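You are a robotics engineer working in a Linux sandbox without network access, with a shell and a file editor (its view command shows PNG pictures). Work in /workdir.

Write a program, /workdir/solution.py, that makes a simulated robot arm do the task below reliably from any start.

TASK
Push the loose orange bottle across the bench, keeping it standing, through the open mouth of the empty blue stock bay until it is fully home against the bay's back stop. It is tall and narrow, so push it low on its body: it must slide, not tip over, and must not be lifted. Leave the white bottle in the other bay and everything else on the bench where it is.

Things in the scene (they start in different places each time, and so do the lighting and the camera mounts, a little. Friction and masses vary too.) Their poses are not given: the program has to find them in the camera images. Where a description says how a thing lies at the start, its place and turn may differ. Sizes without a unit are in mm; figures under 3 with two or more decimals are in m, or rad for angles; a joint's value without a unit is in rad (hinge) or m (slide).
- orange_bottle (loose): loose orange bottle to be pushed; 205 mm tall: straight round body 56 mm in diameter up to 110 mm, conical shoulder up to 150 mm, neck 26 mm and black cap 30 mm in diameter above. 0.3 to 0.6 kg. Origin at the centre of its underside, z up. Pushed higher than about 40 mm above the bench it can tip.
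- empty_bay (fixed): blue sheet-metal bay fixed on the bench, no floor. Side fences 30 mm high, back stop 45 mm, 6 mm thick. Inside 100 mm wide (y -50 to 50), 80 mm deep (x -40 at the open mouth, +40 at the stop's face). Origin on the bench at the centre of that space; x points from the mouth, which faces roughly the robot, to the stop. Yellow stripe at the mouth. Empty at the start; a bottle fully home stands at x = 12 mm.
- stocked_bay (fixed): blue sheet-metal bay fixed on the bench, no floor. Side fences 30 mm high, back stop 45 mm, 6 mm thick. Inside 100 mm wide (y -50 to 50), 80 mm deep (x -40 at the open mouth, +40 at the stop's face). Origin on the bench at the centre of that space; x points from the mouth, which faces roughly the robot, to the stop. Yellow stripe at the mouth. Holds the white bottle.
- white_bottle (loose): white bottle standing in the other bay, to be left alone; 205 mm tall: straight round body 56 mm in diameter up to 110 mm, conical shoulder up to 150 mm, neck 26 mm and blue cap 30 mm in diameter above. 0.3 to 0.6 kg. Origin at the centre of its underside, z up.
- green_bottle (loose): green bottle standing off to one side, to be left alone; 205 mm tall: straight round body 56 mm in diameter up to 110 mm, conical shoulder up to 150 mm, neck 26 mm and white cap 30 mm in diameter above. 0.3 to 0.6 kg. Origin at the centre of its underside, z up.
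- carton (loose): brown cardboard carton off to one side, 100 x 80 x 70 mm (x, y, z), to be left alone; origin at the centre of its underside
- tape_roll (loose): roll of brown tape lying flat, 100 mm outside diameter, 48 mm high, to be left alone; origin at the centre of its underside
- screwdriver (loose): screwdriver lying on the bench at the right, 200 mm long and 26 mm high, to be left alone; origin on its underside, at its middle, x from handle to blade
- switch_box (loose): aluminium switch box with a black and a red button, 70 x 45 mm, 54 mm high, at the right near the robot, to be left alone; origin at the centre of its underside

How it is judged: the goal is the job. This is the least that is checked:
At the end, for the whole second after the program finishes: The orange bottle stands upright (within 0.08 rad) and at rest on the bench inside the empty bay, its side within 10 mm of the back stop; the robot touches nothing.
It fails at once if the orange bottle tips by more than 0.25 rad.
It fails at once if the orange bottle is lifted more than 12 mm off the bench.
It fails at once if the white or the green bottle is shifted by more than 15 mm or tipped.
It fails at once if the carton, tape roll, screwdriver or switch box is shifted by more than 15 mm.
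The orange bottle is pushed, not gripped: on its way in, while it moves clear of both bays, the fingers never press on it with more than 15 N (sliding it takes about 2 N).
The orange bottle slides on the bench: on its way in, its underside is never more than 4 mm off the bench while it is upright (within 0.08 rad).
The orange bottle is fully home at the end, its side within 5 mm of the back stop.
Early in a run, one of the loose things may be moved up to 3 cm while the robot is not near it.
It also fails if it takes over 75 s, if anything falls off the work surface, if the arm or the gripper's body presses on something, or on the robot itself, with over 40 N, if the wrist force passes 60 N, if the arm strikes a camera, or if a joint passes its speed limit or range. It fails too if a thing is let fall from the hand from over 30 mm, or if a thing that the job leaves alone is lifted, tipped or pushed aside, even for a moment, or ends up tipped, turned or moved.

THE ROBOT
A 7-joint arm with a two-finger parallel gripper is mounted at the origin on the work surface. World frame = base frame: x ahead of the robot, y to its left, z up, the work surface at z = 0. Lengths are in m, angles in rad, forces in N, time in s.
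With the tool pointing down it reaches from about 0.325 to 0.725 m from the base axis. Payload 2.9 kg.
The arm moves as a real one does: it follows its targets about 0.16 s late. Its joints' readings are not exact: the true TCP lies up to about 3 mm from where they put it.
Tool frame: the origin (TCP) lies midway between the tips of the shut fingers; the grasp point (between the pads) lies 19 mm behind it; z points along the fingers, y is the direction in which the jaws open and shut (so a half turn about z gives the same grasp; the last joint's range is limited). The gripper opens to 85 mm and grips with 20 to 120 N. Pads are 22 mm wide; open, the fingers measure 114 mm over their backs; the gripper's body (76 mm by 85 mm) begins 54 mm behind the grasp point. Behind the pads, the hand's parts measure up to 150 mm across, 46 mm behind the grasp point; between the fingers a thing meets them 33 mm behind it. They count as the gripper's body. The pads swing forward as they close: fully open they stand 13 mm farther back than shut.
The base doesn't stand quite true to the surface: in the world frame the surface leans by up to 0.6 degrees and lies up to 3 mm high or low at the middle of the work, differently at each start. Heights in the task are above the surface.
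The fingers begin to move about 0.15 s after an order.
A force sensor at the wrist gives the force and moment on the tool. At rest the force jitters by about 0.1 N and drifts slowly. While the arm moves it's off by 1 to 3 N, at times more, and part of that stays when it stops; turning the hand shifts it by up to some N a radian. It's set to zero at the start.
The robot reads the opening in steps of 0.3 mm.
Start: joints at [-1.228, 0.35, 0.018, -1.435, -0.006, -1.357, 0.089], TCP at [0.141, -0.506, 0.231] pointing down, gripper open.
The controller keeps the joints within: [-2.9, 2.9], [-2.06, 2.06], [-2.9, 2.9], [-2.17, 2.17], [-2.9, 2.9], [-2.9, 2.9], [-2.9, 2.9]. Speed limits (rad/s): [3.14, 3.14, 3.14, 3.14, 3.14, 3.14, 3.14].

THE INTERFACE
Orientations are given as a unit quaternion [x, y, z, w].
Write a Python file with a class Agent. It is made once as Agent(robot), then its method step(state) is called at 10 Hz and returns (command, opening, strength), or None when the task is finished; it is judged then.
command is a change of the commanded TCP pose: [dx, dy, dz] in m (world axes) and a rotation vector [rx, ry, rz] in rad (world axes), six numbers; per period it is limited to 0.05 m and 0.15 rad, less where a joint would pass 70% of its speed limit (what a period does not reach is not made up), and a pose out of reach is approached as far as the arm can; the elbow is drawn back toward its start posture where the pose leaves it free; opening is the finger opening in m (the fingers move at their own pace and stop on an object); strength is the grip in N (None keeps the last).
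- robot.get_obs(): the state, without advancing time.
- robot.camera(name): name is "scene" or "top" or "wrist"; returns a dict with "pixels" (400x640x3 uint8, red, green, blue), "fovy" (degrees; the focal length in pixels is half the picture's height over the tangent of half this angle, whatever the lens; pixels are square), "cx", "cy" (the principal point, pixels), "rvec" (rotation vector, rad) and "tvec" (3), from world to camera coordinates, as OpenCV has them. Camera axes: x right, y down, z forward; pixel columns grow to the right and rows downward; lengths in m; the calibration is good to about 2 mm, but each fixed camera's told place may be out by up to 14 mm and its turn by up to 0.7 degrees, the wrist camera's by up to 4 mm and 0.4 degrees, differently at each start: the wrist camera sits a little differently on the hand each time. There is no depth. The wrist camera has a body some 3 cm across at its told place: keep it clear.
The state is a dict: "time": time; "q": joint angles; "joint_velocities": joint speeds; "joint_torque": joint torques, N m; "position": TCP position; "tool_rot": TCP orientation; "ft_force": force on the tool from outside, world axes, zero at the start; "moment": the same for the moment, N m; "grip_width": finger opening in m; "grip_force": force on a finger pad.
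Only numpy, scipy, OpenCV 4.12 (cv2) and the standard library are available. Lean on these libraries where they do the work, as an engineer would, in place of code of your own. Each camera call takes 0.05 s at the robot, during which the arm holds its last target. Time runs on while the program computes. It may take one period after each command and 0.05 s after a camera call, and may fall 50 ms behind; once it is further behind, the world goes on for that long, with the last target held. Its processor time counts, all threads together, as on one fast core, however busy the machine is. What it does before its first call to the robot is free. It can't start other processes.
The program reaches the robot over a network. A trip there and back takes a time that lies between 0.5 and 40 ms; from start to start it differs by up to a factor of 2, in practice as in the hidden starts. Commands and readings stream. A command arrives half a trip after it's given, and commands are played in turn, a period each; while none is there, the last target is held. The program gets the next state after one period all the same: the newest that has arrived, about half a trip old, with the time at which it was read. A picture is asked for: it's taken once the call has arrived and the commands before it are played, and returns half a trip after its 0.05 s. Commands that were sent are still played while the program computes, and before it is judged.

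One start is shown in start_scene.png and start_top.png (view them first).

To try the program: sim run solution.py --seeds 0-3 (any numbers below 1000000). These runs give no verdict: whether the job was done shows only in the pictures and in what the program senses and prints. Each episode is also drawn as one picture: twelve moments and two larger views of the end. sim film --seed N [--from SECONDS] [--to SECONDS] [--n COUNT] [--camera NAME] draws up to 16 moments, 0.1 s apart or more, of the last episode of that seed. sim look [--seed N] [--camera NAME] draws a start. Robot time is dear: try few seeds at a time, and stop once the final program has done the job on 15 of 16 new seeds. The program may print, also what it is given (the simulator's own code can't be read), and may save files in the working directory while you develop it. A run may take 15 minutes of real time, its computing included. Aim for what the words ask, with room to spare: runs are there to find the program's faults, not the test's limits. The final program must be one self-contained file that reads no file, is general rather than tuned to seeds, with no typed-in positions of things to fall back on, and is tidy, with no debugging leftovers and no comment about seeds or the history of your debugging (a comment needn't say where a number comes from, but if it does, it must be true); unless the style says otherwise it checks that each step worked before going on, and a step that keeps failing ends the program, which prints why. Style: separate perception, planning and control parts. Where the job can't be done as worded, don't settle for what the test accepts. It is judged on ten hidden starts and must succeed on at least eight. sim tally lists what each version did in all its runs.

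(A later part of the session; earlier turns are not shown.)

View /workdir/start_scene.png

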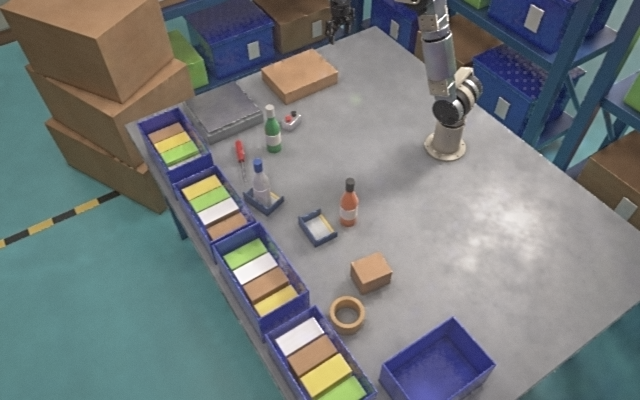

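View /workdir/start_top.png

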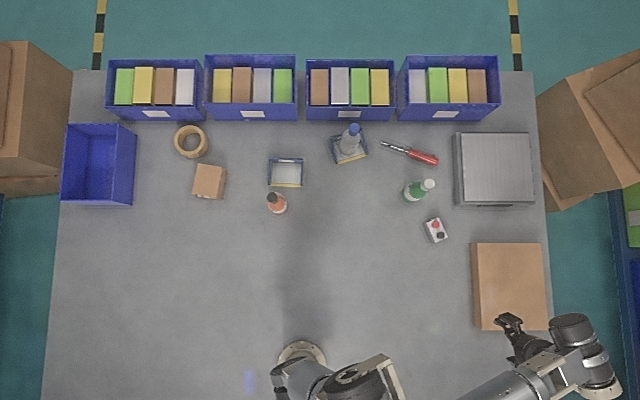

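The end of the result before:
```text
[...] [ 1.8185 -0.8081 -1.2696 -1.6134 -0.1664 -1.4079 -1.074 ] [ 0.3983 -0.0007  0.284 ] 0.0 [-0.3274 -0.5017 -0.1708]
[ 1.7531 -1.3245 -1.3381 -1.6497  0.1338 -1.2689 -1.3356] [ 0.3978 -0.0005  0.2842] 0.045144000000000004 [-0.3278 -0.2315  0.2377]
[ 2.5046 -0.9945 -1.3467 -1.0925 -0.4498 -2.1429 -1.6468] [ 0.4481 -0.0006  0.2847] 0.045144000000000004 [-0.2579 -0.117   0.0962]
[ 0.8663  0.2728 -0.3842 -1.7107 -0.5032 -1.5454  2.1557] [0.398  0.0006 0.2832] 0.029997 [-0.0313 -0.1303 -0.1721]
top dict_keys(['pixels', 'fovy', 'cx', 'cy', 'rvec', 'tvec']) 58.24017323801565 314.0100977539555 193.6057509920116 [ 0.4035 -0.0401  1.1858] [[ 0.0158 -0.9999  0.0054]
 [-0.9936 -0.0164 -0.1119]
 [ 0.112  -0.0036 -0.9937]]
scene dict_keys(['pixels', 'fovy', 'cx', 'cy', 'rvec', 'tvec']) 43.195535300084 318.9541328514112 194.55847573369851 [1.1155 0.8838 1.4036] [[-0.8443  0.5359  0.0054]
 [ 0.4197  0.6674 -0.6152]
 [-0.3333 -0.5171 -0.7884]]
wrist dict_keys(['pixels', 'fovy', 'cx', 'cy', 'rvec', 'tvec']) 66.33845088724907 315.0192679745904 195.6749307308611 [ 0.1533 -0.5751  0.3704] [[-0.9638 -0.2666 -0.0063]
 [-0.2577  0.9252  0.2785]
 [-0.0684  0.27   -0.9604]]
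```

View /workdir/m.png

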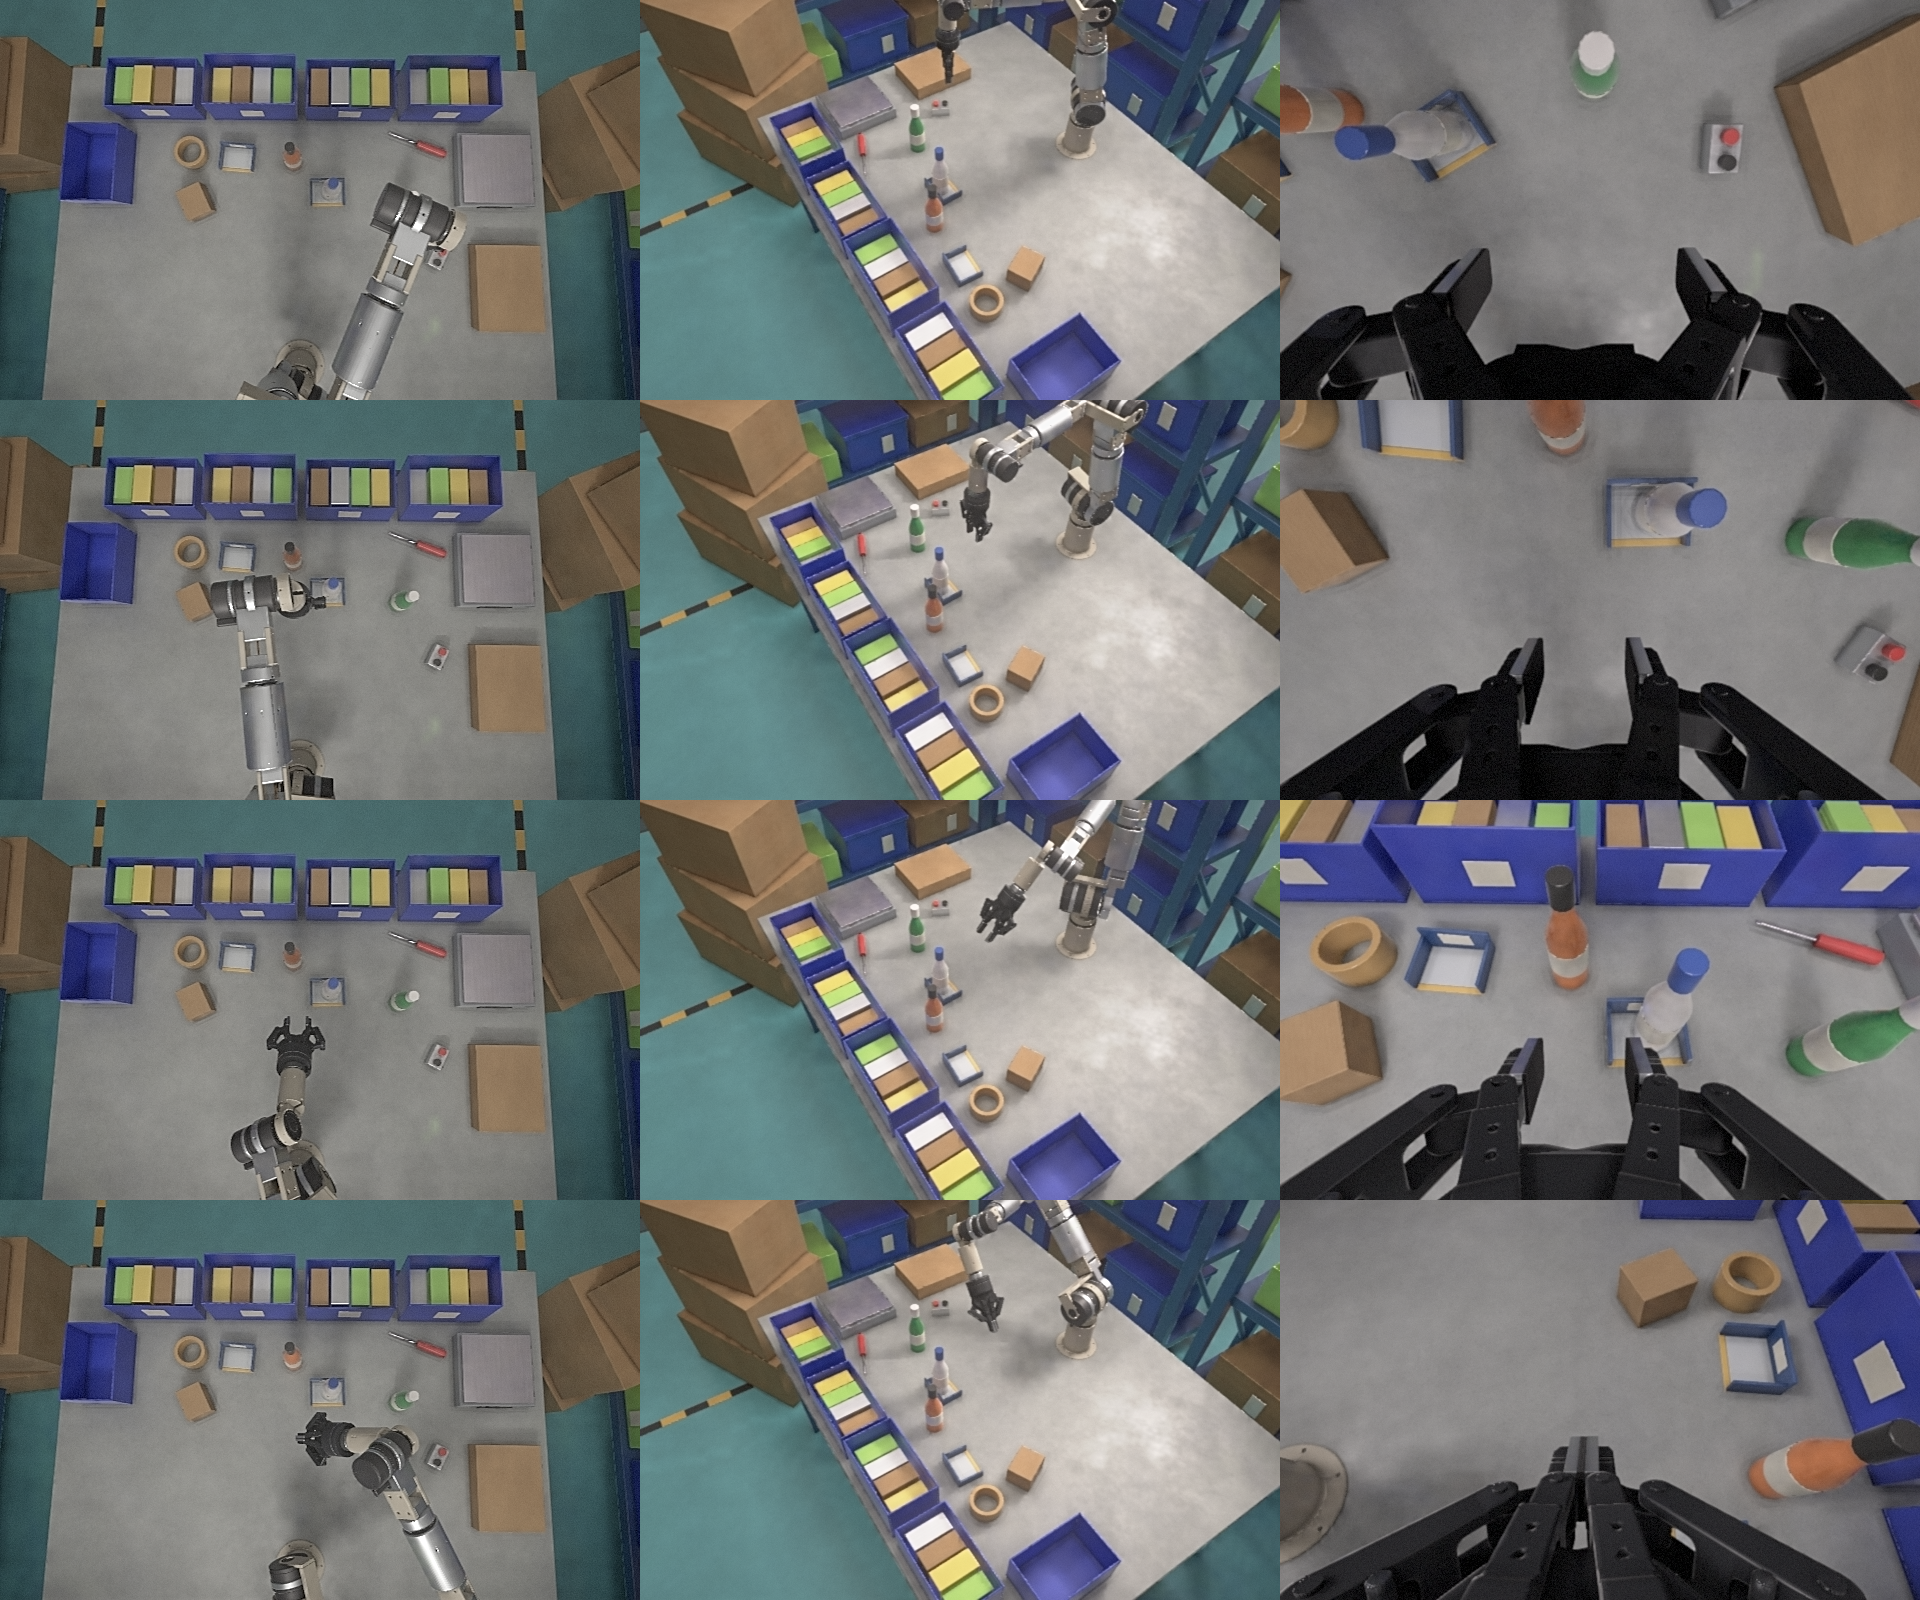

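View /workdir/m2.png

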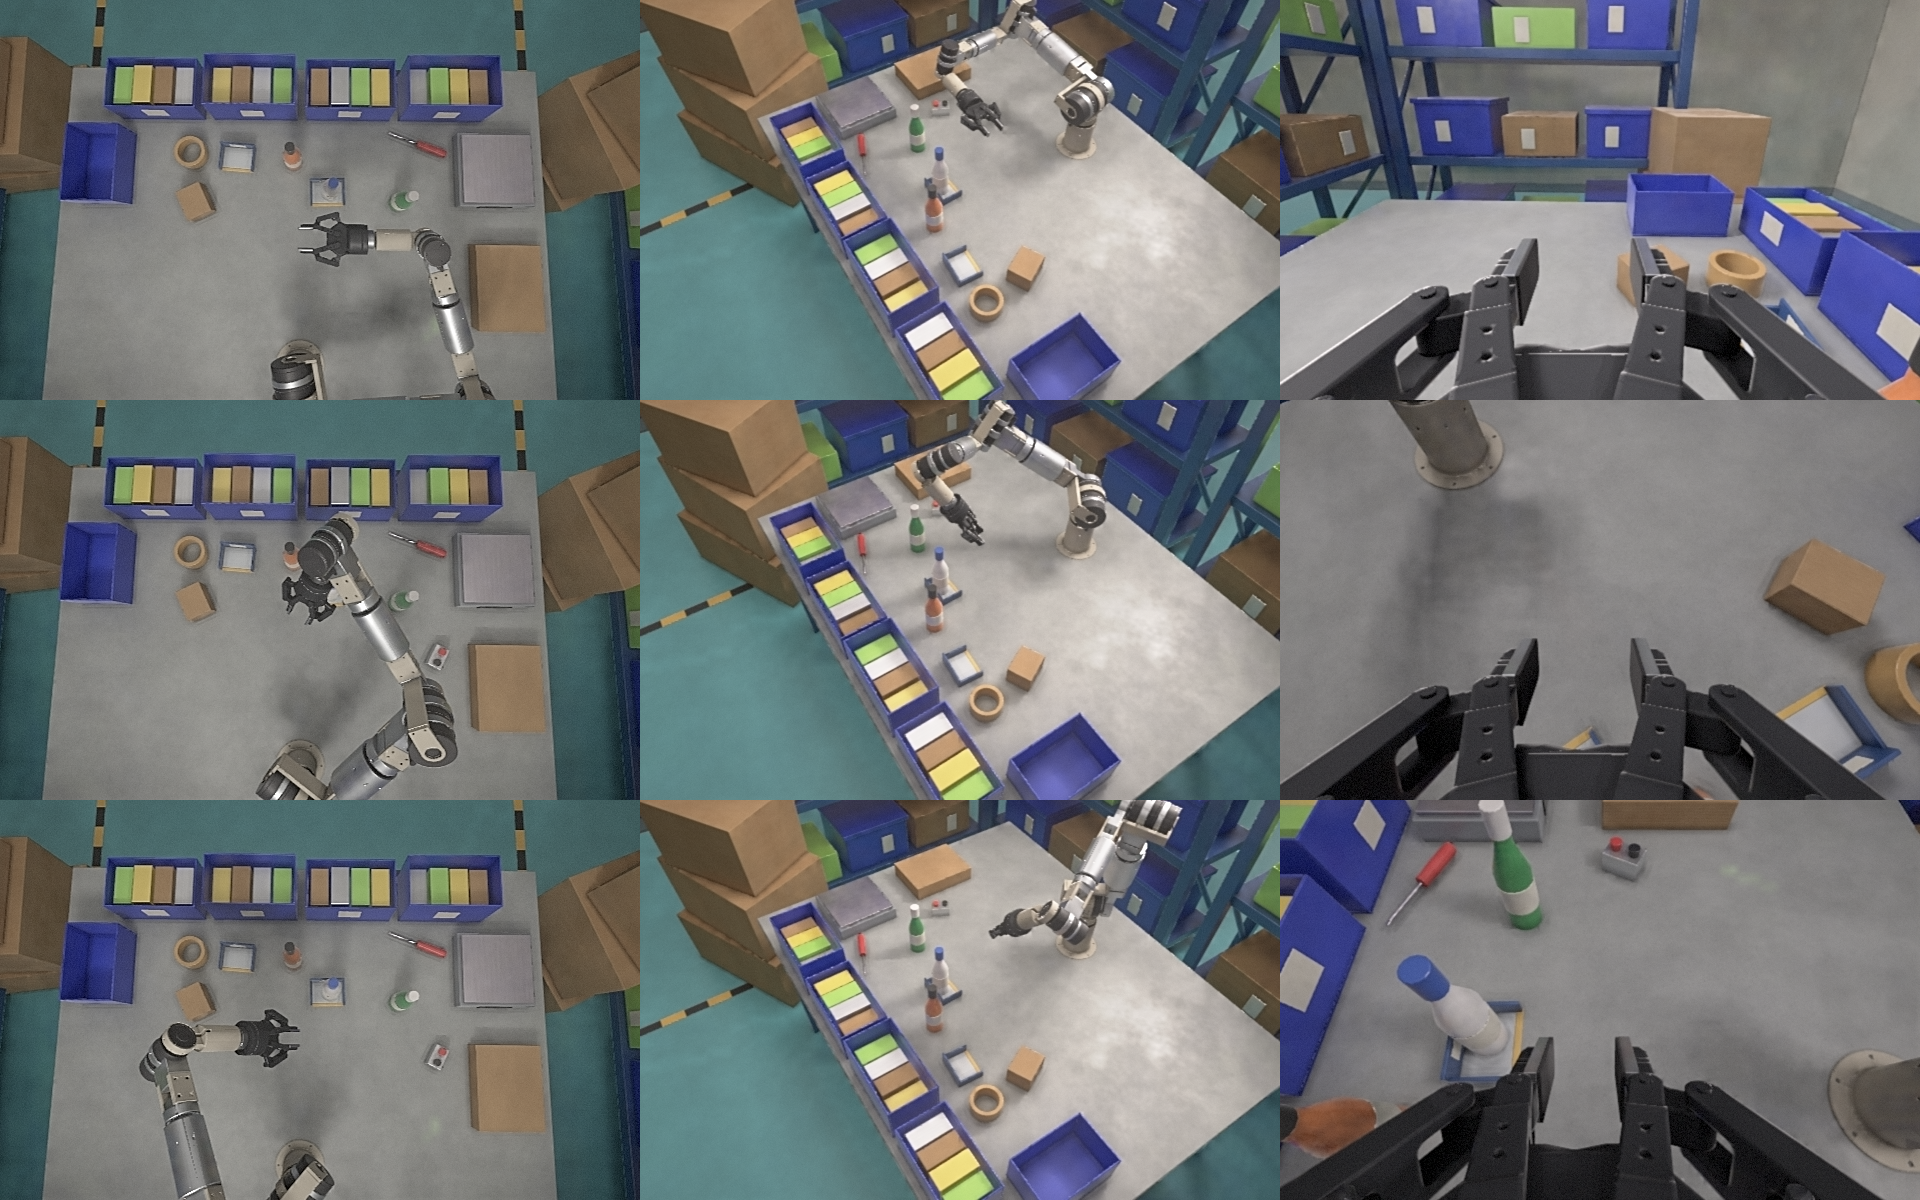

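```bash
cd /workdir; cat > dev/kin.py <<'E'
import pickle,numpy as np,itertools
from scipy.spatial.transform import Rotation as R
from scipy.optimize import least_squares
np.set_printoptions(precision=4,suppress=True,linewidth=160)
log,pics=pickle.load(open('dev/data/probe.pkl','rb'))
Q=np.array([l['q'] for l in log]);P=np.array([l['position'] for l in log]);O=R.from_quat([l['tool_rot'] for l in log])
best=[]
for sg in itertools.product([1,-1],repeat=6):
    ax=[np.eye(3)[2 if i%2==0 else 1]*s for i,s in enumerate((1,)+sg)]
    r=R.identity(len(Q));Rs=[r]
    for i in range(7): r=r*R.from_rotvec(Q[:,i,None]*ax[i]);Rs.append(r)
    d=r.inv()*O; m=d.mean(); best.append(((d*m.inv()).magnitude().std()+(d*m.inv()).magnitude().mean(),sg,m,Rs))
best.sort(key=lambda b:b[0]); 
for b in best[:3]: print(b[:2],b[2].as_matrix())
Rs=best[0][3]
# independent offsets
cols=[(0,2),(1,0),(2,2),(2,1),(2,0),(3,0),(4,2),(4,1),(4,0),(5,0),(6,2),(6,1),(6,0),(7,0),(7,1)]
A=np.stack([Rs[i].as_matrix()[:,:,k].ravel() for i,k in cols],1)
x,*_=np.linalg.lstsq(A,P.ravel(),rcond=None); print(list(zip(cols,x.round(4)))); print(np.abs(A@x-P.ravel()).max())
p=P[0].copy()
for i,l in enumerate(log[:-1]):
    if i%6==0: print(round(l['time'],2),Q[i],(P[i]-p)*1000,l['ft_force'])
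    p+=l['cmd'][0][:3]
E
python3 dev/kin.py
```

```text
(np.float64(5.159580020427234e-16), (1, 1, -1, 1, -1, 1)) [[-1. -0.  0.]
 [ 0. -1.  0.]
 [ 0.  0.  1.]]
(np.float64(0.5032662655146872), (1, 1, 1, -1, 1, 1)) [[-0.9577 -0.0134 -0.2876]
 [ 0.0282 -0.9985 -0.0473]
 [-0.2865 -0.0534  0.9566]]
(np.float64(0.7472480476930802), (1, 1, 1, -1, -1, -1)) [[ 0.9999  0.0101 -0.0082]
 [ 0.0095 -0.9971 -0.0757]
 [-0.009   0.0756 -0.9971]]
[((0, 2), np.float64(0.2278)), ((1, 0), np.float64(-0.0)), ((2, 2), np.float64(0.4239)), ((2, 1), np.float64(0.0656)), ((2, 0), np.float64(-0.0)), ((3, 0), np.float64(0.0)), ((4, 2), np.float64(0.3853)), ((4, 1), np.float64(-0.057)), ((4, 0), np.float64(-0.0)), ((5, 0), np.float64(-0.0)), ((6, 2), np.float64(0.3128)), ((6, 1), np.float64(-0.0526)), ((6, 0), np.float64(-0.0)), ((7, 0), np.float64(-0.0)), ((7, 1), np.float64(-0.0))]
7.090682208055199e-16
0.0 [-1.2323  0.3547  0.0222 -1.4348 -0.0011 -1.3573  0.0905] [0. 0. 0.] [0. 0. 0.]
0.85 [-1.2329  0.3358  0.0239 -1.359  -0.0074 -1.4479  0.0905] [ -1.4858  -0.7201 -26.5622] [-0.0914  0.1667  0.2062]
1.45 [-1.2465  0.3239  0.0459 -1.2125 -0.0145 -1.6056  0.0952] [-1.1997 -0.4132  1.1741] [0.1029 0.1598 0.2403]
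2.05 [-1.249   0.322   0.05   -1.2086 -0.0158 -1.6103  0.096 ] [-7.927  -6.4335  3.5856] [-0.3425  0.1164 -0.4283]
2.65 [-1.1337  0.2372  0.094  -1.3179 -0.0227 -1.5854  0.0844] [-37.0844 -34.1013   3.4661] [-0.4334 -0.6153  1.0471]
3.25 [-0.8857  0.155   0.2116 -1.416  -0.0362 -1.5685  0.0928] [-38.1997 -35.3347   3.7959] [-0.7178  0.2522  0.5456]
3.85 [-0.6898  0.1804  0.2835 -1.3866 -0.0576 -1.5745  0.104 ] [-9.0577 -5.3104  3.7185] [-0.2776  0.4873 -0.4792]
4.45 [-0.6366  0.1975  0.2408 -1.3667 -0.0563 -1.578   0.0968] [-1.8355 -1.3247  3.1818] [-0.2011  0.1721 -0.1171]
5.33 [-0.5664  0.1873  0.2091 -1.3884 -0.0453 -1.5684  0.0922] [ -9.0529 -29.2604   5.4669] [-0.26   -0.1871 -0.4975]
5.92 [-0.3851  0.144   0.2526 -1.4694 -0.0422 -1.528   0.1116] [-10.0899 -37.7883   7.7814] [-0.6115  0.4564  0.3124]
6.53 [-0.1964  0.1539  0.2993 -1.4878 -0.0499 -1.4992  0.1386] [ -5.9167 -13.155    6.1684] [-0.8719 -0.2504 -0.2025]
7.12 [-0.1178  0.1752  0.2582 -1.4725 -0.0537 -1.4955  0.1382] [-1.5119 -1.1676  2.992 ] [-0.512  -0.0058  0.2022]
8.0 [-0.0715  0.1695  0.2005 -1.482  -0.0427 -1.4648  0.1282] [ 3.1105 -0.6708  3.7017] [-0.0728 -0.2115 -0.0406]
8.6 [-0.0007 -0.0028  0.1186 -1.7151 -0.0361 -1.1816  0.1259] [3.2765 0.1524 6.2142] [-0.6296  0.1184  0.259 ]
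9.2 [ 0.0715 -0.2217  0.0616 -2.041  -0.0938 -0.7705  0.197 ] [ 1.2745 -4.0274  5.5722] [-0.3246 -0.5239  0.3574]
9.8 [ 0.6142 -0.2941 -0.339  -2.1675 -0.4657 -0.6135  0.5643] [-2.4657 -1.9302  6.1047] [0.2755 0.3025 0.487 ]
10.68 [ 0.6779 -0.2948 -0.3817 -2.1708 -0.5117 -0.6166  0.5946] [-1.2554 -0.4518  4.9208] [-0.4196  0.2421  0.2949]
11.28 [ 0.8495 -0.3412 -0.593  -2.1277 -0.3307 -0.6193  0.1857] [-0.0347 -1.019   1.8724] [-0.996  -0.158   0.7162]
11.88 [ 1.2857 -0.4915 -1.0315 -1.9502 -0.1033 -0.8333 -0.5264] [ 1.6946 -4.2723  2.8314] [-0.2548 -0.1926  0.4716]
12.47 [ 1.6493 -0.7247 -1.2198 -1.7388 -0.1515 -1.2022 -0.9107] [ 0.8928 -3.9925  1.7084] [-0.2281 -0.0997  0.0002]
13.07 [ 1.8086 -0.8078 -1.2626 -1.6217 -0.1725 -1.3997 -1.0645] [-1.8242 -1.6667  3.3151] [ 0.1392 -0.4656 -0.3272]
13.95 [ 1.8144 -0.8029 -1.2713 -1.6128 -0.1628 -1.408  -1.0756] [-2.0989 -1.878   4.5965] [-0.4493 -0.5011 -0.1215]
14.55 [ 1.8017 -0.8781 -1.2741 -1.6127 -0.1175 -1.3835 -1.1131] [-0.8878  1.0113  5.7766] [-0.4082 -0.3441 -0.0011]
15.15 [ 1.7556 -1.1062 -1.2913 -1.6266 -0.002  -1.3223 -1.2116] [-0.1315 -4.5272  5.4971] [0.0384 0.3653 0.0831]
15.75 [ 1.747  -1.3002 -1.32   -1.6458  0.1004 -1.2758 -1.3048] [-1.0384 -3.5124  4.7864] [-0.1636 -0.0378 -0.1581]
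16.35 [ 1.7529 -1.3245 -1.336  -1.6497  0.1314 -1.2689 -1.3334] [-2.0493 -0.5007  4.4005] [-0.5345 -0.1299  0.0852]
17.23 [ 1.7537 -1.2464 -1.3428 -1.6434  0.1213 -1.2792 -1.3201] [-2.2606  0.319   4.7404] [-0.6826 -0.1811 -0.1822]
17.82 [ 1.778  -0.9331 -1.3304 -1.6182 -0.0111 -1.3457 -1.2039] [-2.5646 -0.2378  2.3497] [-0.3166 -0.3132 -0.177 ]
18.43 [ 1.8201 -0.7603 -1.3188 -1.6075 -0.1096 -1.3934 -1.1244] [-2.265   1.144   4.1043] [-0.3203  0.0387  0.0488]
19.02 [ 1.8174 -0.7608 -1.3097 -1.6067 -0.122  -1.3987 -1.1153] [-2.9189 -0.6511  5.0235] [-0.7099  0.0123 -0.0674]
19.62 [ 1.9288 -0.8122 -1.3276 -1.5278 -0.169  -1.5052 -1.1774] [-6.5764 -0.1944  5.4201] [-0.1637 -0.1709  0.4482]
20.23 [ 2.1706 -0.8982 -1.3561 -1.3441 -0.2673 -1.7579 -1.3435] [-7.9053  0.0311  5.4707] [-0.457  -0.5459  0.3112]
20.82 [ 2.3985 -0.9625 -1.3623 -1.1692 -0.3763 -2.0131 -1.5389] [-5.9546  0.2905  5.082 ] [-0.4647 -0.501   0.6734]
21.43 [ 2.5023 -0.9889 -1.3565 -1.0953 -0.4417 -2.1334 -1.6457] [-2.0208  0.1993  4.3001] [-0.168  -0.1965  0.2209]
22.3 [ 2.5048 -0.996  -1.3438 -1.0925 -0.4514 -2.144  -1.6445] [-1.8871 -0.502   4.7735] [-0.2391 -0.1306  0.1423]
22.9 [ 2.4454 -0.9737 -1.3441 -1.1407 -0.4397 -2.0598 -1.5279] [-1.3135  0.2253  4.6589] [-0.0826  0.255   0.1851]
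23.5 [ 2.2578 -0.8539 -1.3641 -1.314  -0.4016 -1.7907 -1.1717] [-2.36   -1.0228  5.5737] [-0.6835  0.0274 -0.1584]
24.1 [ 2.0594 -0.6503 -1.3777 -1.5167 -0.3657 -1.49   -0.7258] [-4.1451 -1.4909  6.4014] [-0.9332  1.4038 -0.1065]
24.7 [ 1.9786 -0.5052 -1.3823 -1.617  -0.3602 -1.3457 -0.4353] [-4.3052 -0.4815  5.6237] [-0.6377 -0.4922  0.0119]
25.3 [ 1.9771 -0.5012 -1.3734 -1.6275 -0.3836 -1.3354 -0.4016] [-1.5395 -0.9339  5.2704] [-0.3847 -0.041   0.4511]
25.9 [ 1.9184 -0.458  -1.3411 -1.6764 -0.3867 -1.2731 -0.2992] [1.0832 0.3817 4.512 ] [-0.307 -0.417  0.224]
26.5 [ 1.4533 -0.1939 -1.0487 -1.8452 -0.3356 -1.0349  0.1288] [ 1.1385 -0.9436  6.9589] [-0.7233 -1.5467 -0.2909]
27.1 [ 1.0571 -0.0898 -0.5313 -1.9764 -0.6204 -1.1179  1.1463] [3.1563 2.4905 2.4472] [0.0554 0.9461 0.4527]
27.7 [ 0.9822  0.1432 -0.4271 -1.8526 -0.6001 -1.3725  1.8387] [2.4501 5.5747 0.4904] [-0.2475  0.5594 -0.5074]
28.3 [ 0.9048  0.2727 -0.4103 -1.7248 -0.5106 -1.5222  2.1238] [-0.6432  3.8972  1.0272] [0.6507 0.1301 0.4008]
```

```bash
cd /workdir; cat > dev/arm.py <<'E'
import numpy as np
from scipy.spatial.transform import Rotation as R
SG=[1,1,1,-1,1,-1,1]
OFF=np.array([[0,0,.2278],[0,0,0],[0,.0656,.4239],[0,0,0],[0,-.057,.3853],[0,0,0],[0,-.0526,.3128]])
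LIM=np.array([2.9,2.06,2.9,2.17,2.9,2.9,2.9])
Q0=np.array([-1.228,0.35,0.018,-1.435,-0.006,-1.357,0.089])
def fk(q):
    M=np.eye(3);p=np.zeros(3);A=[];P=[];Ms=[]
    for i in range(7):
        p=p+M@OFF[i];c,s=np.cos(q[i]*SG[i]),np.sin(q[i]*SG[i])
        A.append(M[:,2 if i%2==0 else 1]*SG[i]);P.append(p)
        M=M@(np.array([[c,-s,0],[s,c,0],[0,0,1]]) if i%2==0 else np.array([[c,0,s],[0,1,0],[-s,0,c]]));Ms.append(M)
    A=np.array(A);P=np.array(P)
    return p,M*[-1,-1,1],np.r_[np.cross(A,p-P).T,A.T],P,Ms
def pose(az,tilt):
    u=np.array([np.cos(az),np.sin(az),0]); z=u*np.sin(tilt)+np.array([0,0,-np.cos(tilt)])
    y=np.cross(u,[0,0,1.]); return np.c_[np.cross(y,z),y,z]
E
cat > dev/ns.py <<'E'
import pickle,sys;sys.path.insert(0,'dev')
from arm import *
np.set_printoptions(precision=3,suppress=True,linewidth=170)
log,pics=pickle.load(open('dev/data/probe.pkl','rb'))
Q=np.array([l['q'] for l in log])
for i in range(2,len(Q)-2,3):
    J=fk(Q[i])[2]; n=np.linalg.svd(J)[2][-1]; n*=np.sign(n[2])
    dq=(Q[i+1]-Q[i-1])/2
    print(round(log[i]['time'],1),Q[i],n,'%.4f %.3f %.3f  |dq| %.3f'%(n@dq,n@(Q0-Q[i]),n[1:]@(Q0-Q[i])[1:],np.linalg.norm(dq)))
E
python3 dev/ns.py
```

```text
0.5 [-1.232  0.355  0.022 -1.432 -0.001 -1.358  0.091] [-0.543 -0.132  0.743 -0.151 -0.261  0.014  0.211] -0.0005 -0.003 -0.001  |dq| 0.007
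0.8 [-1.232  0.342  0.022 -1.388 -0.006 -1.415  0.091] [-0.544 -0.133  0.748 -0.151 -0.251  0.013  0.202] -0.0022 0.001 0.003  |dq| 0.040
1.1 [-1.238  0.328  0.032 -1.293 -0.01  -1.521  0.092] [-0.541 -0.132  0.757 -0.151 -0.24   0.012  0.19 ] 0.0002 0.003 0.008  |dq| 0.048
1.4 [-1.245  0.324  0.044 -1.22  -0.014 -1.598  0.095] [-0.535 -0.131  0.764 -0.152 -0.238  0.011  0.185] 0.0014 0.000 0.009  |dq| 0.017
1.6 [-1.248  0.324  0.048 -1.209 -0.015 -1.61   0.096] [-0.534 -0.131  0.764 -0.153 -0.237  0.011  0.184] 0.0008 -0.003 0.008  |dq| 0.001
1.9 [-1.249  0.323  0.049 -1.208 -0.016 -1.61   0.096] [-0.534 -0.131  0.764 -0.153 -0.237  0.011  0.184] 0.0007 -0.005 0.006  |dq| 0.001
2.2 [-1.235  0.308  0.056 -1.223 -0.017 -1.608  0.094] [-0.543 -0.129  0.764 -0.151 -0.225  0.01   0.178] 0.0000 -0.007 -0.003  |dq| 0.025
2.5 [-1.167  0.258  0.081 -1.292 -0.021 -1.591  0.086] [-0.574 -0.123  0.758 -0.145 -0.184  0.007  0.158] -0.0022 -0.003 -0.039  |dq| 0.047
2.9 [-1.057  0.197  0.128 -1.366 -0.026 -1.576  0.083] [-0.61  -0.115  0.75  -0.138 -0.132  0.005  0.127] -0.0054 0.013 -0.091  |dq| 0.053
3.1 [-0.929  0.159  0.19  -1.411 -0.033 -1.569  0.089] [-0.631 -0.108  0.743 -0.133 -0.096  0.004  0.106] -0.0090 0.042 -0.147  |dq| 0.049
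3.5 [-0.8    0.155  0.249 -1.417 -0.044 -1.569  0.099] [-0.635 -0.102  0.742 -0.132 -0.086  0.004  0.103] -0.0126 0.079 -0.193  |dq| 0.043
3.8 [-0.708  0.172  0.282 -1.396 -0.055 -1.572  0.104] [-0.628 -0.099  0.746 -0.134 -0.097  0.004  0.113] -0.0123 0.111 -0.215  |dq| 0.026
4.0 [-0.666  0.191  0.277 -1.375 -0.059 -1.577  0.103] [-0.618 -0.098  0.749 -0.137 -0.111  0.003  0.123] -0.0123 0.139 -0.209  |dq| 0.013
4.3 [-0.644  0.196  0.249 -1.368 -0.059 -1.578  0.098] [-0.615 -0.101  0.75  -0.138 -0.118  0.003  0.126] -0.0117 0.173 -0.187  |dq| 0.012
4.9 [-0.62   0.2    0.222 -1.364 -0.051 -1.578  0.094] [-0.612 -0.104  0.751 -0.139 -0.123  0.004  0.128] -0.0053 0.208 -0.164  |dq| 0.005
5.2 [-0.589  0.196  0.207 -1.376 -0.047 -1.575  0.092] [-0.614 -0.106  0.75  -0.138 -0.121  0.004  0.126] -0.0114 0.238 -0.154  |dq| 0.024
5.5 [-0.514  0.169  0.219 -1.418 -0.043 -1.555  0.095] [-0.628 -0.105  0.744 -0.134 -0.1    0.004  0.112] -0.0096 0.279 -0.170  |dq| 0.035
5.8 [-0.419  0.148  0.243 -1.459 -0.042 -1.534  0.107] [-0.639 -0.103  0.74  -0.131 -0.082  0.004  0.1  ] -0.0122 0.323 -0.194  |dq| 0.038
6.1 [-0.317  0.142  0.271 -1.483 -0.042 -1.516  0.122] [-0.643 -0.1    0.738 -0.129 -0.075  0.004  0.096] -0.0141 0.366 -0.219  |dq| 0.036
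6.4 [-0.22   0.147  0.297 -1.488 -0.047 -1.504  0.136] [-0.642 -0.098  0.739 -0.13  -0.076  0.004  0.1  ] -0.0123 0.407 -0.240  |dq| 0.029
6.7 [-0.16   0.166  0.295 -1.486 -0.053 -1.497  0.141] [-0.634 -0.096  0.742 -0.132 -0.09   0.004  0.111] -0.0134 0.437 -0.240  |dq| 0.017
7.0 [-0.126  0.174  0.268 -1.475 -0.054 -1.495  0.14 ] [-0.63  -0.099  0.743 -0.134 -0.099  0.003  0.115] -0.0139 0.475 -0.219  |dq| 0.014
7.3 [-0.102  0.178  0.239 -1.469 -0.052 -1.495  0.135] [-0.627 -0.102  0.744 -0.134 -0.105  0.003  0.118] -0.0179 0.510 -0.196  |dq| 0.018
7.9 [-0.078  0.179  0.211 -1.467 -0.045 -1.484  0.13 ] [-0.626 -0.105  0.744 -0.135 -0.11   0.004  0.119] -0.0092 0.546 -0.174  |dq| 0.021
8.2 [-0.053  0.129  0.176 -1.535 -0.038 -1.405  0.124] [-0.648 -0.108  0.733 -0.129 -0.081  0.004  0.09 ] -0.0100 0.603 -0.158  |dq| 0.060
8.5 [-0.015  0.035  0.133 -1.663 -0.036 -1.246  0.123] [-0.686 -0.109  0.71  -0.115 -0.015  0.003  0.027] -0.0099 0.688 -0.144  |dq| 0.090
8.8 [ 0.029 -0.081  0.093 -1.826 -0.044 -1.042  0.139] [-0.72  -0.102  0.67  -0.093  0.09   0.    -0.073] -0.0105 0.781 -0.124  |dq| 0.101
9.1 [ 0.064 -0.191  0.064 -1.992 -0.079 -0.833  0.18 ] [-0.723 -0.086  0.612 -0.066  0.224 -0.    -0.2  ] -0.0086 0.858 -0.077  |dq| 0.092
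9.4 [ 0.091 -0.27   0.054 -2.123 -0.131 -0.665  0.238] [-0.686 -0.07   0.548 -0.039  0.349  0.004 -0.318] -0.0813 0.904 -0.002  |dq| 0.104
9.7 [ 0.508 -0.291 -0.266 -2.166 -0.406 -0.614  0.506] [-0.677  0.001  0.511 -0.025  0.377  0.064 -0.366] -0.2033 1.558 0.383  |dq| 0.204
10.0 [ 0.669 -0.295 -0.379 -2.169 -0.503 -0.615  0.597] [-0.677  0.032  0.496 -0.021  0.381  0.094 -0.375] -0.0143 1.796 0.512  |dq| 0.015
10.6 [ 0.676 -0.295 -0.381 -2.171 -0.512 -0.617  0.6  ] [-0.678  0.032  0.497 -0.022  0.379  0.096 -0.373] -0.0007 1.804 0.514  |dq| 0.003
10.9 [ 0.701 -0.299 -0.411 -2.171 -0.49  -0.617  0.539] [-0.672  0.044  0.485 -0.017  0.391  0.094 -0.387] -0.0002 1.814 0.518  |dq| 0.061
11.2 [ 0.804 -0.325 -0.535 -2.145 -0.387 -0.615  0.306] [-0.625  0.101  0.406  0.01   0.463  0.081 -0.462] 0.0241 1.786 0.516  |dq| 0.141
11.5 [ 0.965 -0.37  -0.736 -2.079 -0.214 -0.657 -0.081] [-0.509  0.209  0.233  0.054  0.568  0.052 -0.561] 0.0474 1.462 0.347  |dq| 0.181
11.8 [ 1.205 -0.452 -0.968 -1.985 -0.111 -0.778 -0.434] [ 0.303 -0.347  0.037 -0.087 -0.638 -0.048  0.607] -0.0342 -0.748 -0.011  |dq| 0.163
12.1 [ 1.431 -0.579 -1.125 -1.878 -0.106 -0.957 -0.682] [ 0.139 -0.43   0.25  -0.09  -0.622 -0.078  0.576] -0.0160 -0.111 0.258  |dq| 0.134
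12.4 [ 1.603 -0.695 -1.204 -1.771 -0.143 -1.146 -0.862] [ 0.069 -0.466  0.366 -0.082 -0.58  -0.115  0.537] -0.0065 0.194 0.388  |dq| 0.105
12.7 [ 1.725 -0.77  -1.242 -1.684 -0.165 -1.298 -0.99 ] [ 0.039 -0.478  0.432 -0.076 -0.544 -0.136  0.512] -0.0040 0.348 0.464  |dq| 0.069
13.0 [ 1.796 -0.805 -1.26  -1.631 -0.172 -1.387 -1.056] [ 0.026 -0.48   0.465 -0.072 -0.525 -0.144  0.501] -0.0031 0.428 0.508  |dq| 0.029
13.3 [ 1.822 -0.808 -1.266 -1.615 -0.172 -1.408 -1.071] [ 0.022 -0.479  0.474 -0.071 -0.521 -0.144  0.498] -0.0017 0.457 0.524  |dq| 0.004
13.6 [ 1.819 -0.808 -1.27  -1.613 -0.166 -1.408 -1.074] [ 0.019 -0.479  0.475 -0.071 -0.521 -0.141  0.498] -0.0041 0.474 0.533  |dq| 0.005
14.2 [ 1.814 -0.803 -1.272 -1.613 -0.158 -1.408 -1.079] [ 0.017 -0.479  0.476 -0.071 -0.521 -0.137  0.499] -0.0028 0.494 0.547  |dq| 0.008
14.4 [ 1.811 -0.851 -1.273 -1.613 -0.132 -1.391 -1.101] [ 0.015 -0.476  0.475 -0.072 -0.527 -0.122  0.5  ] -0.0015 0.509 0.555  |dq| 0.032
14.8 [ 1.781 -0.945 -1.277 -1.615 -0.083 -1.365 -1.142] [ 0.011 -0.471  0.473 -0.073 -0.535 -0.096  0.503] -0.0027 0.534 0.567  |dq| 0.046
15.1 [ 1.76  -1.065 -1.287 -1.623 -0.023 -1.333 -1.193] [ 0.004 -0.467  0.469 -0.074 -0.543 -0.064  0.507] -0.0035 0.569 0.580  |dq| 0.051
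15.3 [ 1.75  -1.186 -1.301 -1.633  0.038 -1.303 -1.247] [-0.004 -0.463  0.465 -0.075 -0.55  -0.034  0.51 ] -0.0044 0.608 0.595  |dq| 0.046
15.7 [ 1.747 -1.279 -1.316 -1.643  0.088 -1.281 -1.293] [-0.012 -0.46   0.461 -0.075 -0.555 -0.009  0.512] -0.0051 0.645 0.610  |dq| 0.031
15.9 [ 1.75  -1.322 -1.327 -1.649  0.118 -1.27  -1.321] [-0.017 -0.459  0.459 -0.074 -0.556  0.004  0.513] -0.0052 0.676 0.625  |dq| 0.010
16.2 [ 1.753 -1.325 -1.334 -1.65   0.129 -1.269 -1.331] [-0.021 -0.459  0.459 -0.074 -0.557  0.01   0.513] -0.0038 0.701 0.639  |dq| 0.004
16.8 [ 1.753 -1.316 -1.342 -1.65   0.138 -1.269 -1.339] [-0.024 -0.458  0.46  -0.073 -0.556  0.013  0.513] -0.0059 0.730 0.657  |dq| 0.007
17.1 [ 1.753 -1.279 -1.343 -1.647  0.134 -1.273 -1.331] [-0.025 -0.458  0.462 -0.073 -0.555  0.011  0.512] -0.0037 0.745 0.670  |dq| 0.030
17.4 [ 1.757 -1.156 -1.343 -1.635  0.087 -1.297 -1.288] [-0.026 -0.46   0.47  -0.072 -0.55  -0.013  0.509] -0.0024 0.762 0.685  |dq| 0.060
17.7 [ 1.77  -0.988 -1.333 -1.622  0.015 -1.333 -1.225] [-0.022 -0.464  0.48  -0.071 -0.541 -0.049  0.504] 0.0005 0.757 0.689  |dq| 0.067
18.0 [ 1.795 -0.839 -1.327 -1.613 -0.058 -1.369 -1.165] [-0.02  -0.468  0.488 -0.069 -0.53  -0.087  0.499] 0.0022 0.745 0.684  |dq| 0.049
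18.3 [ 1.816 -0.765 -1.321 -1.608 -0.103 -1.391 -1.129] [-0.017 -0.471  0.491 -0.068 -0.524 -0.11   0.495] 0.0047 0.720 0.669  |dq| 0.016
18.6 [ 1.822 -0.76  -1.315 -1.607 -0.116 -1.396 -1.12 ] [-0.013 -0.472  0.49  -0.068 -0.523 -0.116  0.495] 0.0028 0.693 0.654  |dq| 0.003
18.9 [ 1.818 -0.76  -1.311 -1.607 -0.12  -1.397 -1.116] [-0.009 -0.473  0.489 -0.069 -0.523 -0.119  0.495] 0.0022 0.674 0.645  |dq| 0.003
19.2 [ 1.827 -0.771 -1.31  -1.596 -0.13  -1.413 -1.122] [-0.008 -0.473  0.493 -0.068 -0.52  -0.124  0.493] 0.0035 0.665 0.639  |dq| 0.024
19.5 [ 1.897 -0.8   -1.321 -1.55  -0.157 -1.475 -1.159] [-0.015 -0.47   0.515 -0.065 -0.509 -0.138  0.482] 0.0020 0.698 0.650  |dq| 0.052
19.8 [ 2.002 -0.84  -1.339 -1.474 -0.198 -1.579 -1.224] [-0.025 -0.461  0.549 -0.06  -0.491 -0.158  0.465] 0.0030 0.754 0.674  |dq| 0.072
20.1 [ 2.127 -0.884 -1.353 -1.378 -0.249 -1.711 -1.311] [-0.032 -0.447  0.586 -0.055 -0.469 -0.18   0.447] 0.0037 0.809 0.703  |dq| 0.082
20.4 [ 2.255 -0.924 -1.361 -1.279 -0.305 -1.851 -1.411] [-0.035 -0.428  0.621 -0.05  -0.449 -0.201  0.431] 0.0041 0.855 0.732  |dq| 0.080
20.7 [ 2.367 -0.955 -1.362 -1.193 -0.359 -1.977 -1.509] [-0.036 -0.409  0.648 -0.045 -0.431 -0.218  0.42 ] 0.0039 0.886 0.756  |dq| 0.067
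21.0 [ 2.453 -0.975 -1.362 -1.132 -0.406 -2.073 -1.591] [-0.037 -0.393  0.666 -0.042 -0.419 -0.231  0.412] 0.0027 0.906 0.771  |dq| 0.047
21.3 [ 2.497 -0.987 -1.359 -1.1   -0.437 -2.125 -1.639] [-0.035 -0.385  0.675 -0.04  -0.412 -0.239  0.409] 0.0040 0.906 0.774  |dq| 0.019
21.6 [ 2.504 -0.992 -1.352 -1.093 -0.447 -2.14  -1.648] [-0.032 -0.383  0.676 -0.04  -0.409 -0.242  0.409] 0.0028 0.887 0.767  |dq| 0.003
21.9 [ 2.505 -0.995 -1.347 -1.093 -0.45  -2.143 -1.647] [-0.03  -0.384  0.676 -0.041 -0.409 -0.243  0.41 ] 0.0034 0.870 0.759  |dq| 0.003
22.5 [ 2.503 -0.996 -1.343 -1.093 -0.452 -2.141 -1.634] [-0.028 -0.384  0.675 -0.041 -0.41  -0.243  0.409] 0.0032 0.853 0.748  |dq| 0.015
22.8 [ 2.466 -0.984 -1.343 -1.124 -0.445 -2.089 -1.566] [-0.027 -0.392  0.666 -0.043 -0.42  -0.244  0.407] 0.0024 0.808 0.707  |dq| 0.051
23.1 [ 2.394 -0.945 -1.35  -1.186 -0.428 -1.987 -1.431] [-0.029 -0.407  0.648 -0.045 -0.436 -0.242  0.405] 0.0025 0.756 0.650  |dq| 0.081
23.4 [ 2.295 -0.881 -1.361 -1.279 -0.408 -1.844 -1.243] [-0.034 -0.426  0.62  -0.048 -0.456 -0.241  0.406] 0.0023 0.696 0.578  |dq| 0.104
23.7 [ 2.179 -0.791 -1.37  -1.387 -0.39  -1.682 -1.023] [-0.039 -0.444  0.586 -0.051 -0.478 -0.239  0.413] 0.0030 0.640 0.506  |dq| 0.111
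24.0 [ 2.085 -0.686 -1.376 -1.488 -0.377 -1.532 -0.796] [-0.048 -0.455  0.553 -0.054 -0.498 -0.235  0.422] 0.0020 0.601 0.444  |dq| 0.101
24.3 [ 2.019 -0.585 -1.381 -1.564 -0.362 -1.42  -0.599] [-0.058 -0.46   0.53  -0.056 -0.513 -0.228  0.431] 0.0052 0.593 0.404  |dq| 0.075
24.6 [ 1.984 -0.517 -1.382 -1.609 -0.36  -1.357 -0.461] [-0.067 -0.461  0.518 -0.057 -0.521 -0.226  0.434] 0.0048 0.586 0.371  |dq| 0.039
24.9 [ 1.977 -0.497 -1.382 -1.625 -0.368 -1.336 -0.412] [-0.069 -0.461  0.514 -0.057 -0.523 -0.23   0.434] 0.0046 0.572 0.351  |dq| 0.008
25.2 [ 1.977 -0.498 -1.377 -1.627 -0.38  -1.335 -0.404] [-0.063 -0.463  0.51  -0.057 -0.524 -0.236  0.434] 0.0054 0.533 0.331  |dq| 0.006
25.5 [ 1.977 -0.506 -1.368 -1.629 -0.389 -1.336 -0.395] [-0.054 -0.466  0.504 -0.058 -0.525 -0.24   0.436] 0.0063 0.475 0.304  |dq| 0.009
25.8 [ 1.945 -0.482 -1.351 -1.658 -0.389 -1.3   -0.337] [-0.04  -0.47   0.485 -0.06  -0.532 -0.241  0.444] 0.0046 0.387 0.259  |dq| 0.055
26.1 [ 1.84  -0.387 -1.31  -1.725 -0.369 -1.2   -0.196] [-0.002 -0.473  0.43  -0.067 -0.557 -0.23   0.473] 0.0027 0.178 0.172  |dq| 0.105
26.4 [ 1.595 -0.231 -1.164 -1.811 -0.328 -1.067  0.019] [ 0.309 -0.446  0.124 -0.075 -0.588 -0.201  0.546] -0.0013 -1.108 -0.234  |dq| 0.197
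26.7 [ 1.224 -0.169 -0.803 -1.917 -0.434 -1.014  0.443] [-0.755  0.105  0.524 -0.014  0.229  0.107 -0.283] 0.0590 2.491 0.639  |dq| 0.233
27.0 [ 1.077 -0.119 -0.574 -1.975 -0.591 -1.078  0.982] [-0.755 -0.023  0.631 -0.062  0.073  0.069 -0.13 ] 0.0232 2.210 0.469  |dq| 0.188
27.3 [ 1.035 -0.015 -0.477 -1.959 -0.642 -1.203  1.433] [-0.716 -0.101  0.684 -0.087 -0.039  0.003 -0.018] 0.0141 1.874 0.255  |dq| 0.145
27.6 [ 0.997  0.106 -0.433 -1.882 -0.618 -1.334  1.756] [-0.659 -0.155  0.712 -0.102 -0.122 -0.061  0.073] 0.0126 1.510 0.043  |dq| 0.111
27.9 [ 0.953  0.205 -0.42  -1.797 -0.563 -1.439  1.972] [-0.61  -0.187  0.723 -0.111 -0.174 -0.096  0.137] 0.0103 1.217 -0.113  |dq| 0.077
28.2 [ 0.915  0.264 -0.412 -1.738 -0.52  -1.506  2.1  ] [-0.579 -0.202  0.728 -0.115 -0.199 -0.109  0.171] 0.0085 1.039 -0.203  |dq| 0.041
28.5 [ 0.888  0.276 -0.405 -1.712 -0.503 -1.538  2.147] [-0.573 -0.204  0.73  -0.116 -0.202 -0.109  0.178] 0.0080 0.986 -0.226  |dq| 0.011
```

```bash
cd /workdir; cat >> dev/arm.py <<'E'
W=np.array([0,1,1,1,1,1,0.])
def ctl(q,p,M,k=.065,it=12):
    q=q.copy()
    for i in range(it):
        pp,MM,J,_,_=fk(q); e=np.r_[p-pp,R.from_matrix(M@MM.T).as_rotvec()]
        free=np.ones(7)
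        for _ in range(2):
            Jf=J*free; Ji=Jf.T@np.linalg.inv(Jf@Jf.T+1e-5*np.eye(6))
            dq=Ji@e+(i==0)*k*free*((np.eye(7)-Ji@Jf)@(W*(Q0-q)*free))
            hit=(np.abs(q)>=LIM-1e-9)&(dq*q>0)
            if not hit.any():break
            free[hit]=0
        q=np.clip(q+dq*min(1,.2/max(1e-9,np.abs(dq).max())),-LIM,LIM)
        if i>0 and np.abs(e).max()<1e-5:break
    return q,np.linalg.norm(e[:3])
E
cat > dev/ns2.py <<'E'
import pickle,sys;sys.path.insert(0,'dev')
from arm import *
np.set_printoptions(precision=3,suppress=True,linewidth=170)
log,pics=pickle.load(open('dev/data/probe.pkl','rb'))
q=Q0.copy();p,M,*_=fk(q);print(p)
for i,l in enumerate(log[:-2]):
    c=l['cmd'][0];p=p+c[:3];M=R.from_rotvec(c[3:]).as_matrix()@M
    q,e=ctl(q,p,M)
    if i%12==0:print(i,q,log[i+2]['q']-q,round(e,4))
for tilt in (28,34,40):
  for az in (0,30,-30,60,-60):
    q=np.array([0,.6,0,-1.6,0,-.6,0]);M=pose(np.radians(az),np.radians(tilt))
    for _ in range(60):q,e=ctl(q,np.array([.62,0,.02]),M)
    out=[];first=None
    for x in np.arange(.62,.25,-.005):
        q,e=ctl(q,np.array([x,0,.02]),M)
        if q[3]<-2.169 and first is None:first=x
        if e>.001:break
        out.append((x,q,fk(q)[3][3]))
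    print(tilt,az,'limit at %.3f'%(first or 0),'min %.3f'%out[-1][0],out[-1][1],out[-1][2],'| +2cm',out[-5][1],out[-5][2])
E
python3 dev/ns2.py
```

```text
[ 0.141 -0.506  0.231]
0 [-1.228  0.349  0.018 -1.43  -0.006 -1.363  0.089] [-0.004  0.006  0.004 -0.002  0.005  0.005  0.001] 0.0
12 [-1.249  0.323  0.049 -1.209 -0.015 -1.61   0.096] [ 0.001  0.    -0.001  0.     0.     0.    -0.   ] 0.0
24 [-1.019  0.181  0.145 -1.388 -0.028 -1.571  0.084] [-0.039  0.016 -0.017  0.022  0.002 -0.005 -0.001] 0.0
36 [-0.654  0.195  0.263 -1.371 -0.057 -1.578  0.1  ] [-0.012 -0.004  0.014 -0.005 -0.002  0.001  0.003] 0.0
48 [-0.481  0.162  0.219 -1.431 -0.041 -1.548  0.097] [-0.033  0.007 -0.001  0.013 -0.002 -0.007 -0.002] 0.0
60 [-0.139  0.172  0.28  -1.476 -0.054 -1.495  0.141] [-0.021 -0.007  0.016 -0.009  0.001 -0.001  0.001] 0.0
72 [-0.035  0.106  0.155 -1.567 -0.036 -1.364  0.122] [-0.018  0.023  0.02   0.032 -0.003 -0.041  0.003] 0.0
84 [ 0.078 -0.29   0.076 -2.16  -0.142 -0.616  0.246] [ 0.013  0.02  -0.022  0.038  0.011 -0.05  -0.008] 0.0
96 [ 1.067 -0.362 -0.664 -2.169 -0.708 -0.676  0.734] [-0.366  0.064  0.253 -0.002  0.218  0.059 -0.195] 0.0
108 [ 1.566 -0.812 -1.047 -1.877 -0.37  -1.076 -0.508] [-0.135  0.233 -0.078 -0.002  0.263  0.119 -0.174] 0.0
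120 [ 1.826 -0.888 -1.197 -1.627 -0.249 -1.429 -0.995] [-0.005  0.08  -0.069  0.012  0.077  0.022 -0.076] 0.0
132 [ 1.78  -1.017 -1.251 -1.629 -0.102 -1.357 -1.126] [ 0.002  0.072 -0.026  0.014  0.018 -0.008 -0.015] 0.0
144 [ 1.754 -1.344 -1.323 -1.652  0.111 -1.267 -1.32 ] [-0.005  0.021 -0.004  0.003  0.006 -0.004 -0.001] 0.0
156 [ 1.761 -1.115 -1.336 -1.63   0.062 -1.306 -1.274] [-0.004 -0.041 -0.007 -0.005  0.025  0.009 -0.014] 0.0
168 [ 1.819 -0.769 -1.314 -1.61  -0.121 -1.392 -1.118] [ 0.003  0.009 -0.002  0.003  0.005 -0.004 -0.001] 0.0
180 [ 2.04  -0.863 -1.344 -1.448 -0.217 -1.614 -1.247] [-0.038  0.023  0.005 -0.026  0.019  0.036  0.023] 0.0
192 [ 2.471 -0.991 -1.353 -1.116 -0.425 -2.101 -1.608] [-0.019  0.015 -0.01  -0.016  0.019  0.028  0.018] 0.0
204 [ 2.498 -1.004 -1.335 -1.099 -0.456 -2.135 -1.621] [ 0.005  0.008 -0.008  0.006  0.004 -0.005 -0.014] 0.0
216 [ 2.153 -0.768 -1.37  -1.426 -0.39  -1.624 -0.955] [ 0.026 -0.023  0.001  0.039 -0.    -0.058 -0.068] 0.0
228 [ 1.976 -0.51  -1.37  -1.633 -0.387 -1.329 -0.402] [ 0.001  0.013 -0.012  0.008  0.019 -0.006 -0.01 ] 0.0
240 [ 1.788 -0.355 -1.284 -1.758 -0.365 -1.152 -0.132] [ 0.052 -0.032 -0.026  0.033 -0.004 -0.048 -0.064] 0.0
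252 [ 0.973  0.013 -0.415 -1.944 -0.655 -1.249  1.566] [ 0.062 -0.028 -0.061 -0.014  0.014  0.046 -0.134] 0.0
264 [ 0.848  0.269 -0.36  -1.717 -0.515 -1.546  2.165] [ 0.04   0.007 -0.045  0.005  0.012  0.008 -0.018] 0.0
28 0 limit at 0.500 min 0.420 [ 0.951  0.831 -1.195 -2.17   1.646 -0.693 -1.318] [0.128 0.293 0.514] | +2cm [ 0.639  0.462 -0.671 -2.17   1.196 -0.256 -1.032] [0.113 0.165 0.607]
28 30 limit at 0.475 min 0.390 [ 0.69   0.868 -1.22  -2.17   1.628 -1.094 -2.006] [0.208 0.257 0.502] | +2cm [ 0.356  0.446 -0.652 -2.17   1.283 -0.607 -1.822] [0.148 0.125 0.61 ]
28 -30 limit at 0.465 min 0.390 [ 1.269  1.15  -1.372 -2.17   1.514 -0.72  -0.404] [0.052 0.389 0.401] | +2cm [ 1.163  0.75  -0.998 -2.17   0.907 -0.282  0.087] [0.054 0.291 0.538]
28 60 limit at 0.395 min 0.315 [ 0.51   1.062 -1.322 -2.17   1.509 -1.522 -2.633] [0.291 0.238 0.434] | +2cm [ 0.269  0.514 -0.762 -2.17   1.15  -0.944 -2.35 ] [0.184 0.119 0.597]
28 -60 limit at 0.420 min 0.320 [ 1.45   1.415 -1.476 -2.17   1.3   -0.95   0.417] [-0.015  0.424  0.294] | +2cm [ 1.421  0.992 -1.156 -2.17   0.78  -0.562  0.877] [-0.012  0.361  0.46 ]
34 0 limit at 0.530 min 0.455 [ 0.841  0.747 -1.066 -2.17   1.83  -0.581 -1.546] [0.143 0.258 0.539] | +2cm [ 0.409  0.438 -0.508 -2.17   1.684 -0.205 -1.616] [0.139 0.132 0.612]
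34 30 limit at 0.505 min 0.415 [ 0.581  0.854 -1.148 -2.17   1.731 -1.126 -2.134] [0.231 0.23  0.506] | +2cm [ 0.209  0.47  -0.578 -2.17   1.467 -0.659 -2.06 ] [0.174 0.104 0.606]
34 -30 limit at 0.475 min 0.415 [ 1.276  1.017 -1.223 -2.17   1.48  -0.429 -0.36 ] [0.042 0.364 0.451] | +2cm [ 1.165  0.786 -0.948 -2.17   0.906 -0.147  0.141] [0.058 0.302 0.527]
34 60 limit at 0.400 min 0.320 [ 0.373  0.994 -1.211 -2.17   1.501 -1.521 -2.721] [0.307 0.191 0.459] | +2cm [ 0.12   0.552 -0.711 -2.17   1.222 -1.037 -2.503] [0.213 0.092 0.589]
34 -60 limit at 0.425 min 0.325 [ 1.531  1.47  -1.442 -2.17   1.262 -0.877  0.545] [-0.049  0.424  0.271] | +2cm [ 1.492  1.101 -1.162 -2.17   0.778 -0.54   0.968] [-0.036  0.382  0.42 ]
40 0 limit at 0.565 min 0.560 [-0.095  0.429  0.212 -2.17   0.723  0.198 -0.694] [0.182 0.049 0.613] | +2cm [ 0.164  0.503 -0.062 -2.131  0.253  0.191 -0.145] [0.191 0.098 0.599]
40 30 limit at 0.555 min 0.435 [ 0.559  1.139 -1.302 -2.17   1.955 -1.489 -2.192] [0.292 0.26  0.405] | +2cm [ 0.146  0.543 -0.599 -2.17   1.657 -0.789 -2.276] [0.207 0.097 0.591]
40 -30 limit at 0.490 min 0.435 [ 1.29   1.068 -1.209 -2.17   1.665 -0.346 -0.483] [0.04  0.375 0.432] | +2cm [ 1.173  0.837 -0.911 -2.17   0.962 -0.019  0.144] [0.062 0.316 0.512]
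40 60 limit at 0.400 min 0.320 [ 0.259  1.086 -1.201 -2.17   1.548 -1.682 -2.848] [0.346 0.159 0.425] | +2cm [ 0.01   0.625 -0.706 -2.17   1.294 -1.165 -2.658] [0.247 0.068 0.572]
40 -60 limit at 0.430 min 0.325 [ 1.604  1.621 -1.464 -2.17   1.29  -0.907  0.618] [-0.079  0.421  0.206] | +2cm [ 1.569  1.234 -1.177 -2.17   0.808 -0.545  1.035] [-0.065  0.4    0.368]
```

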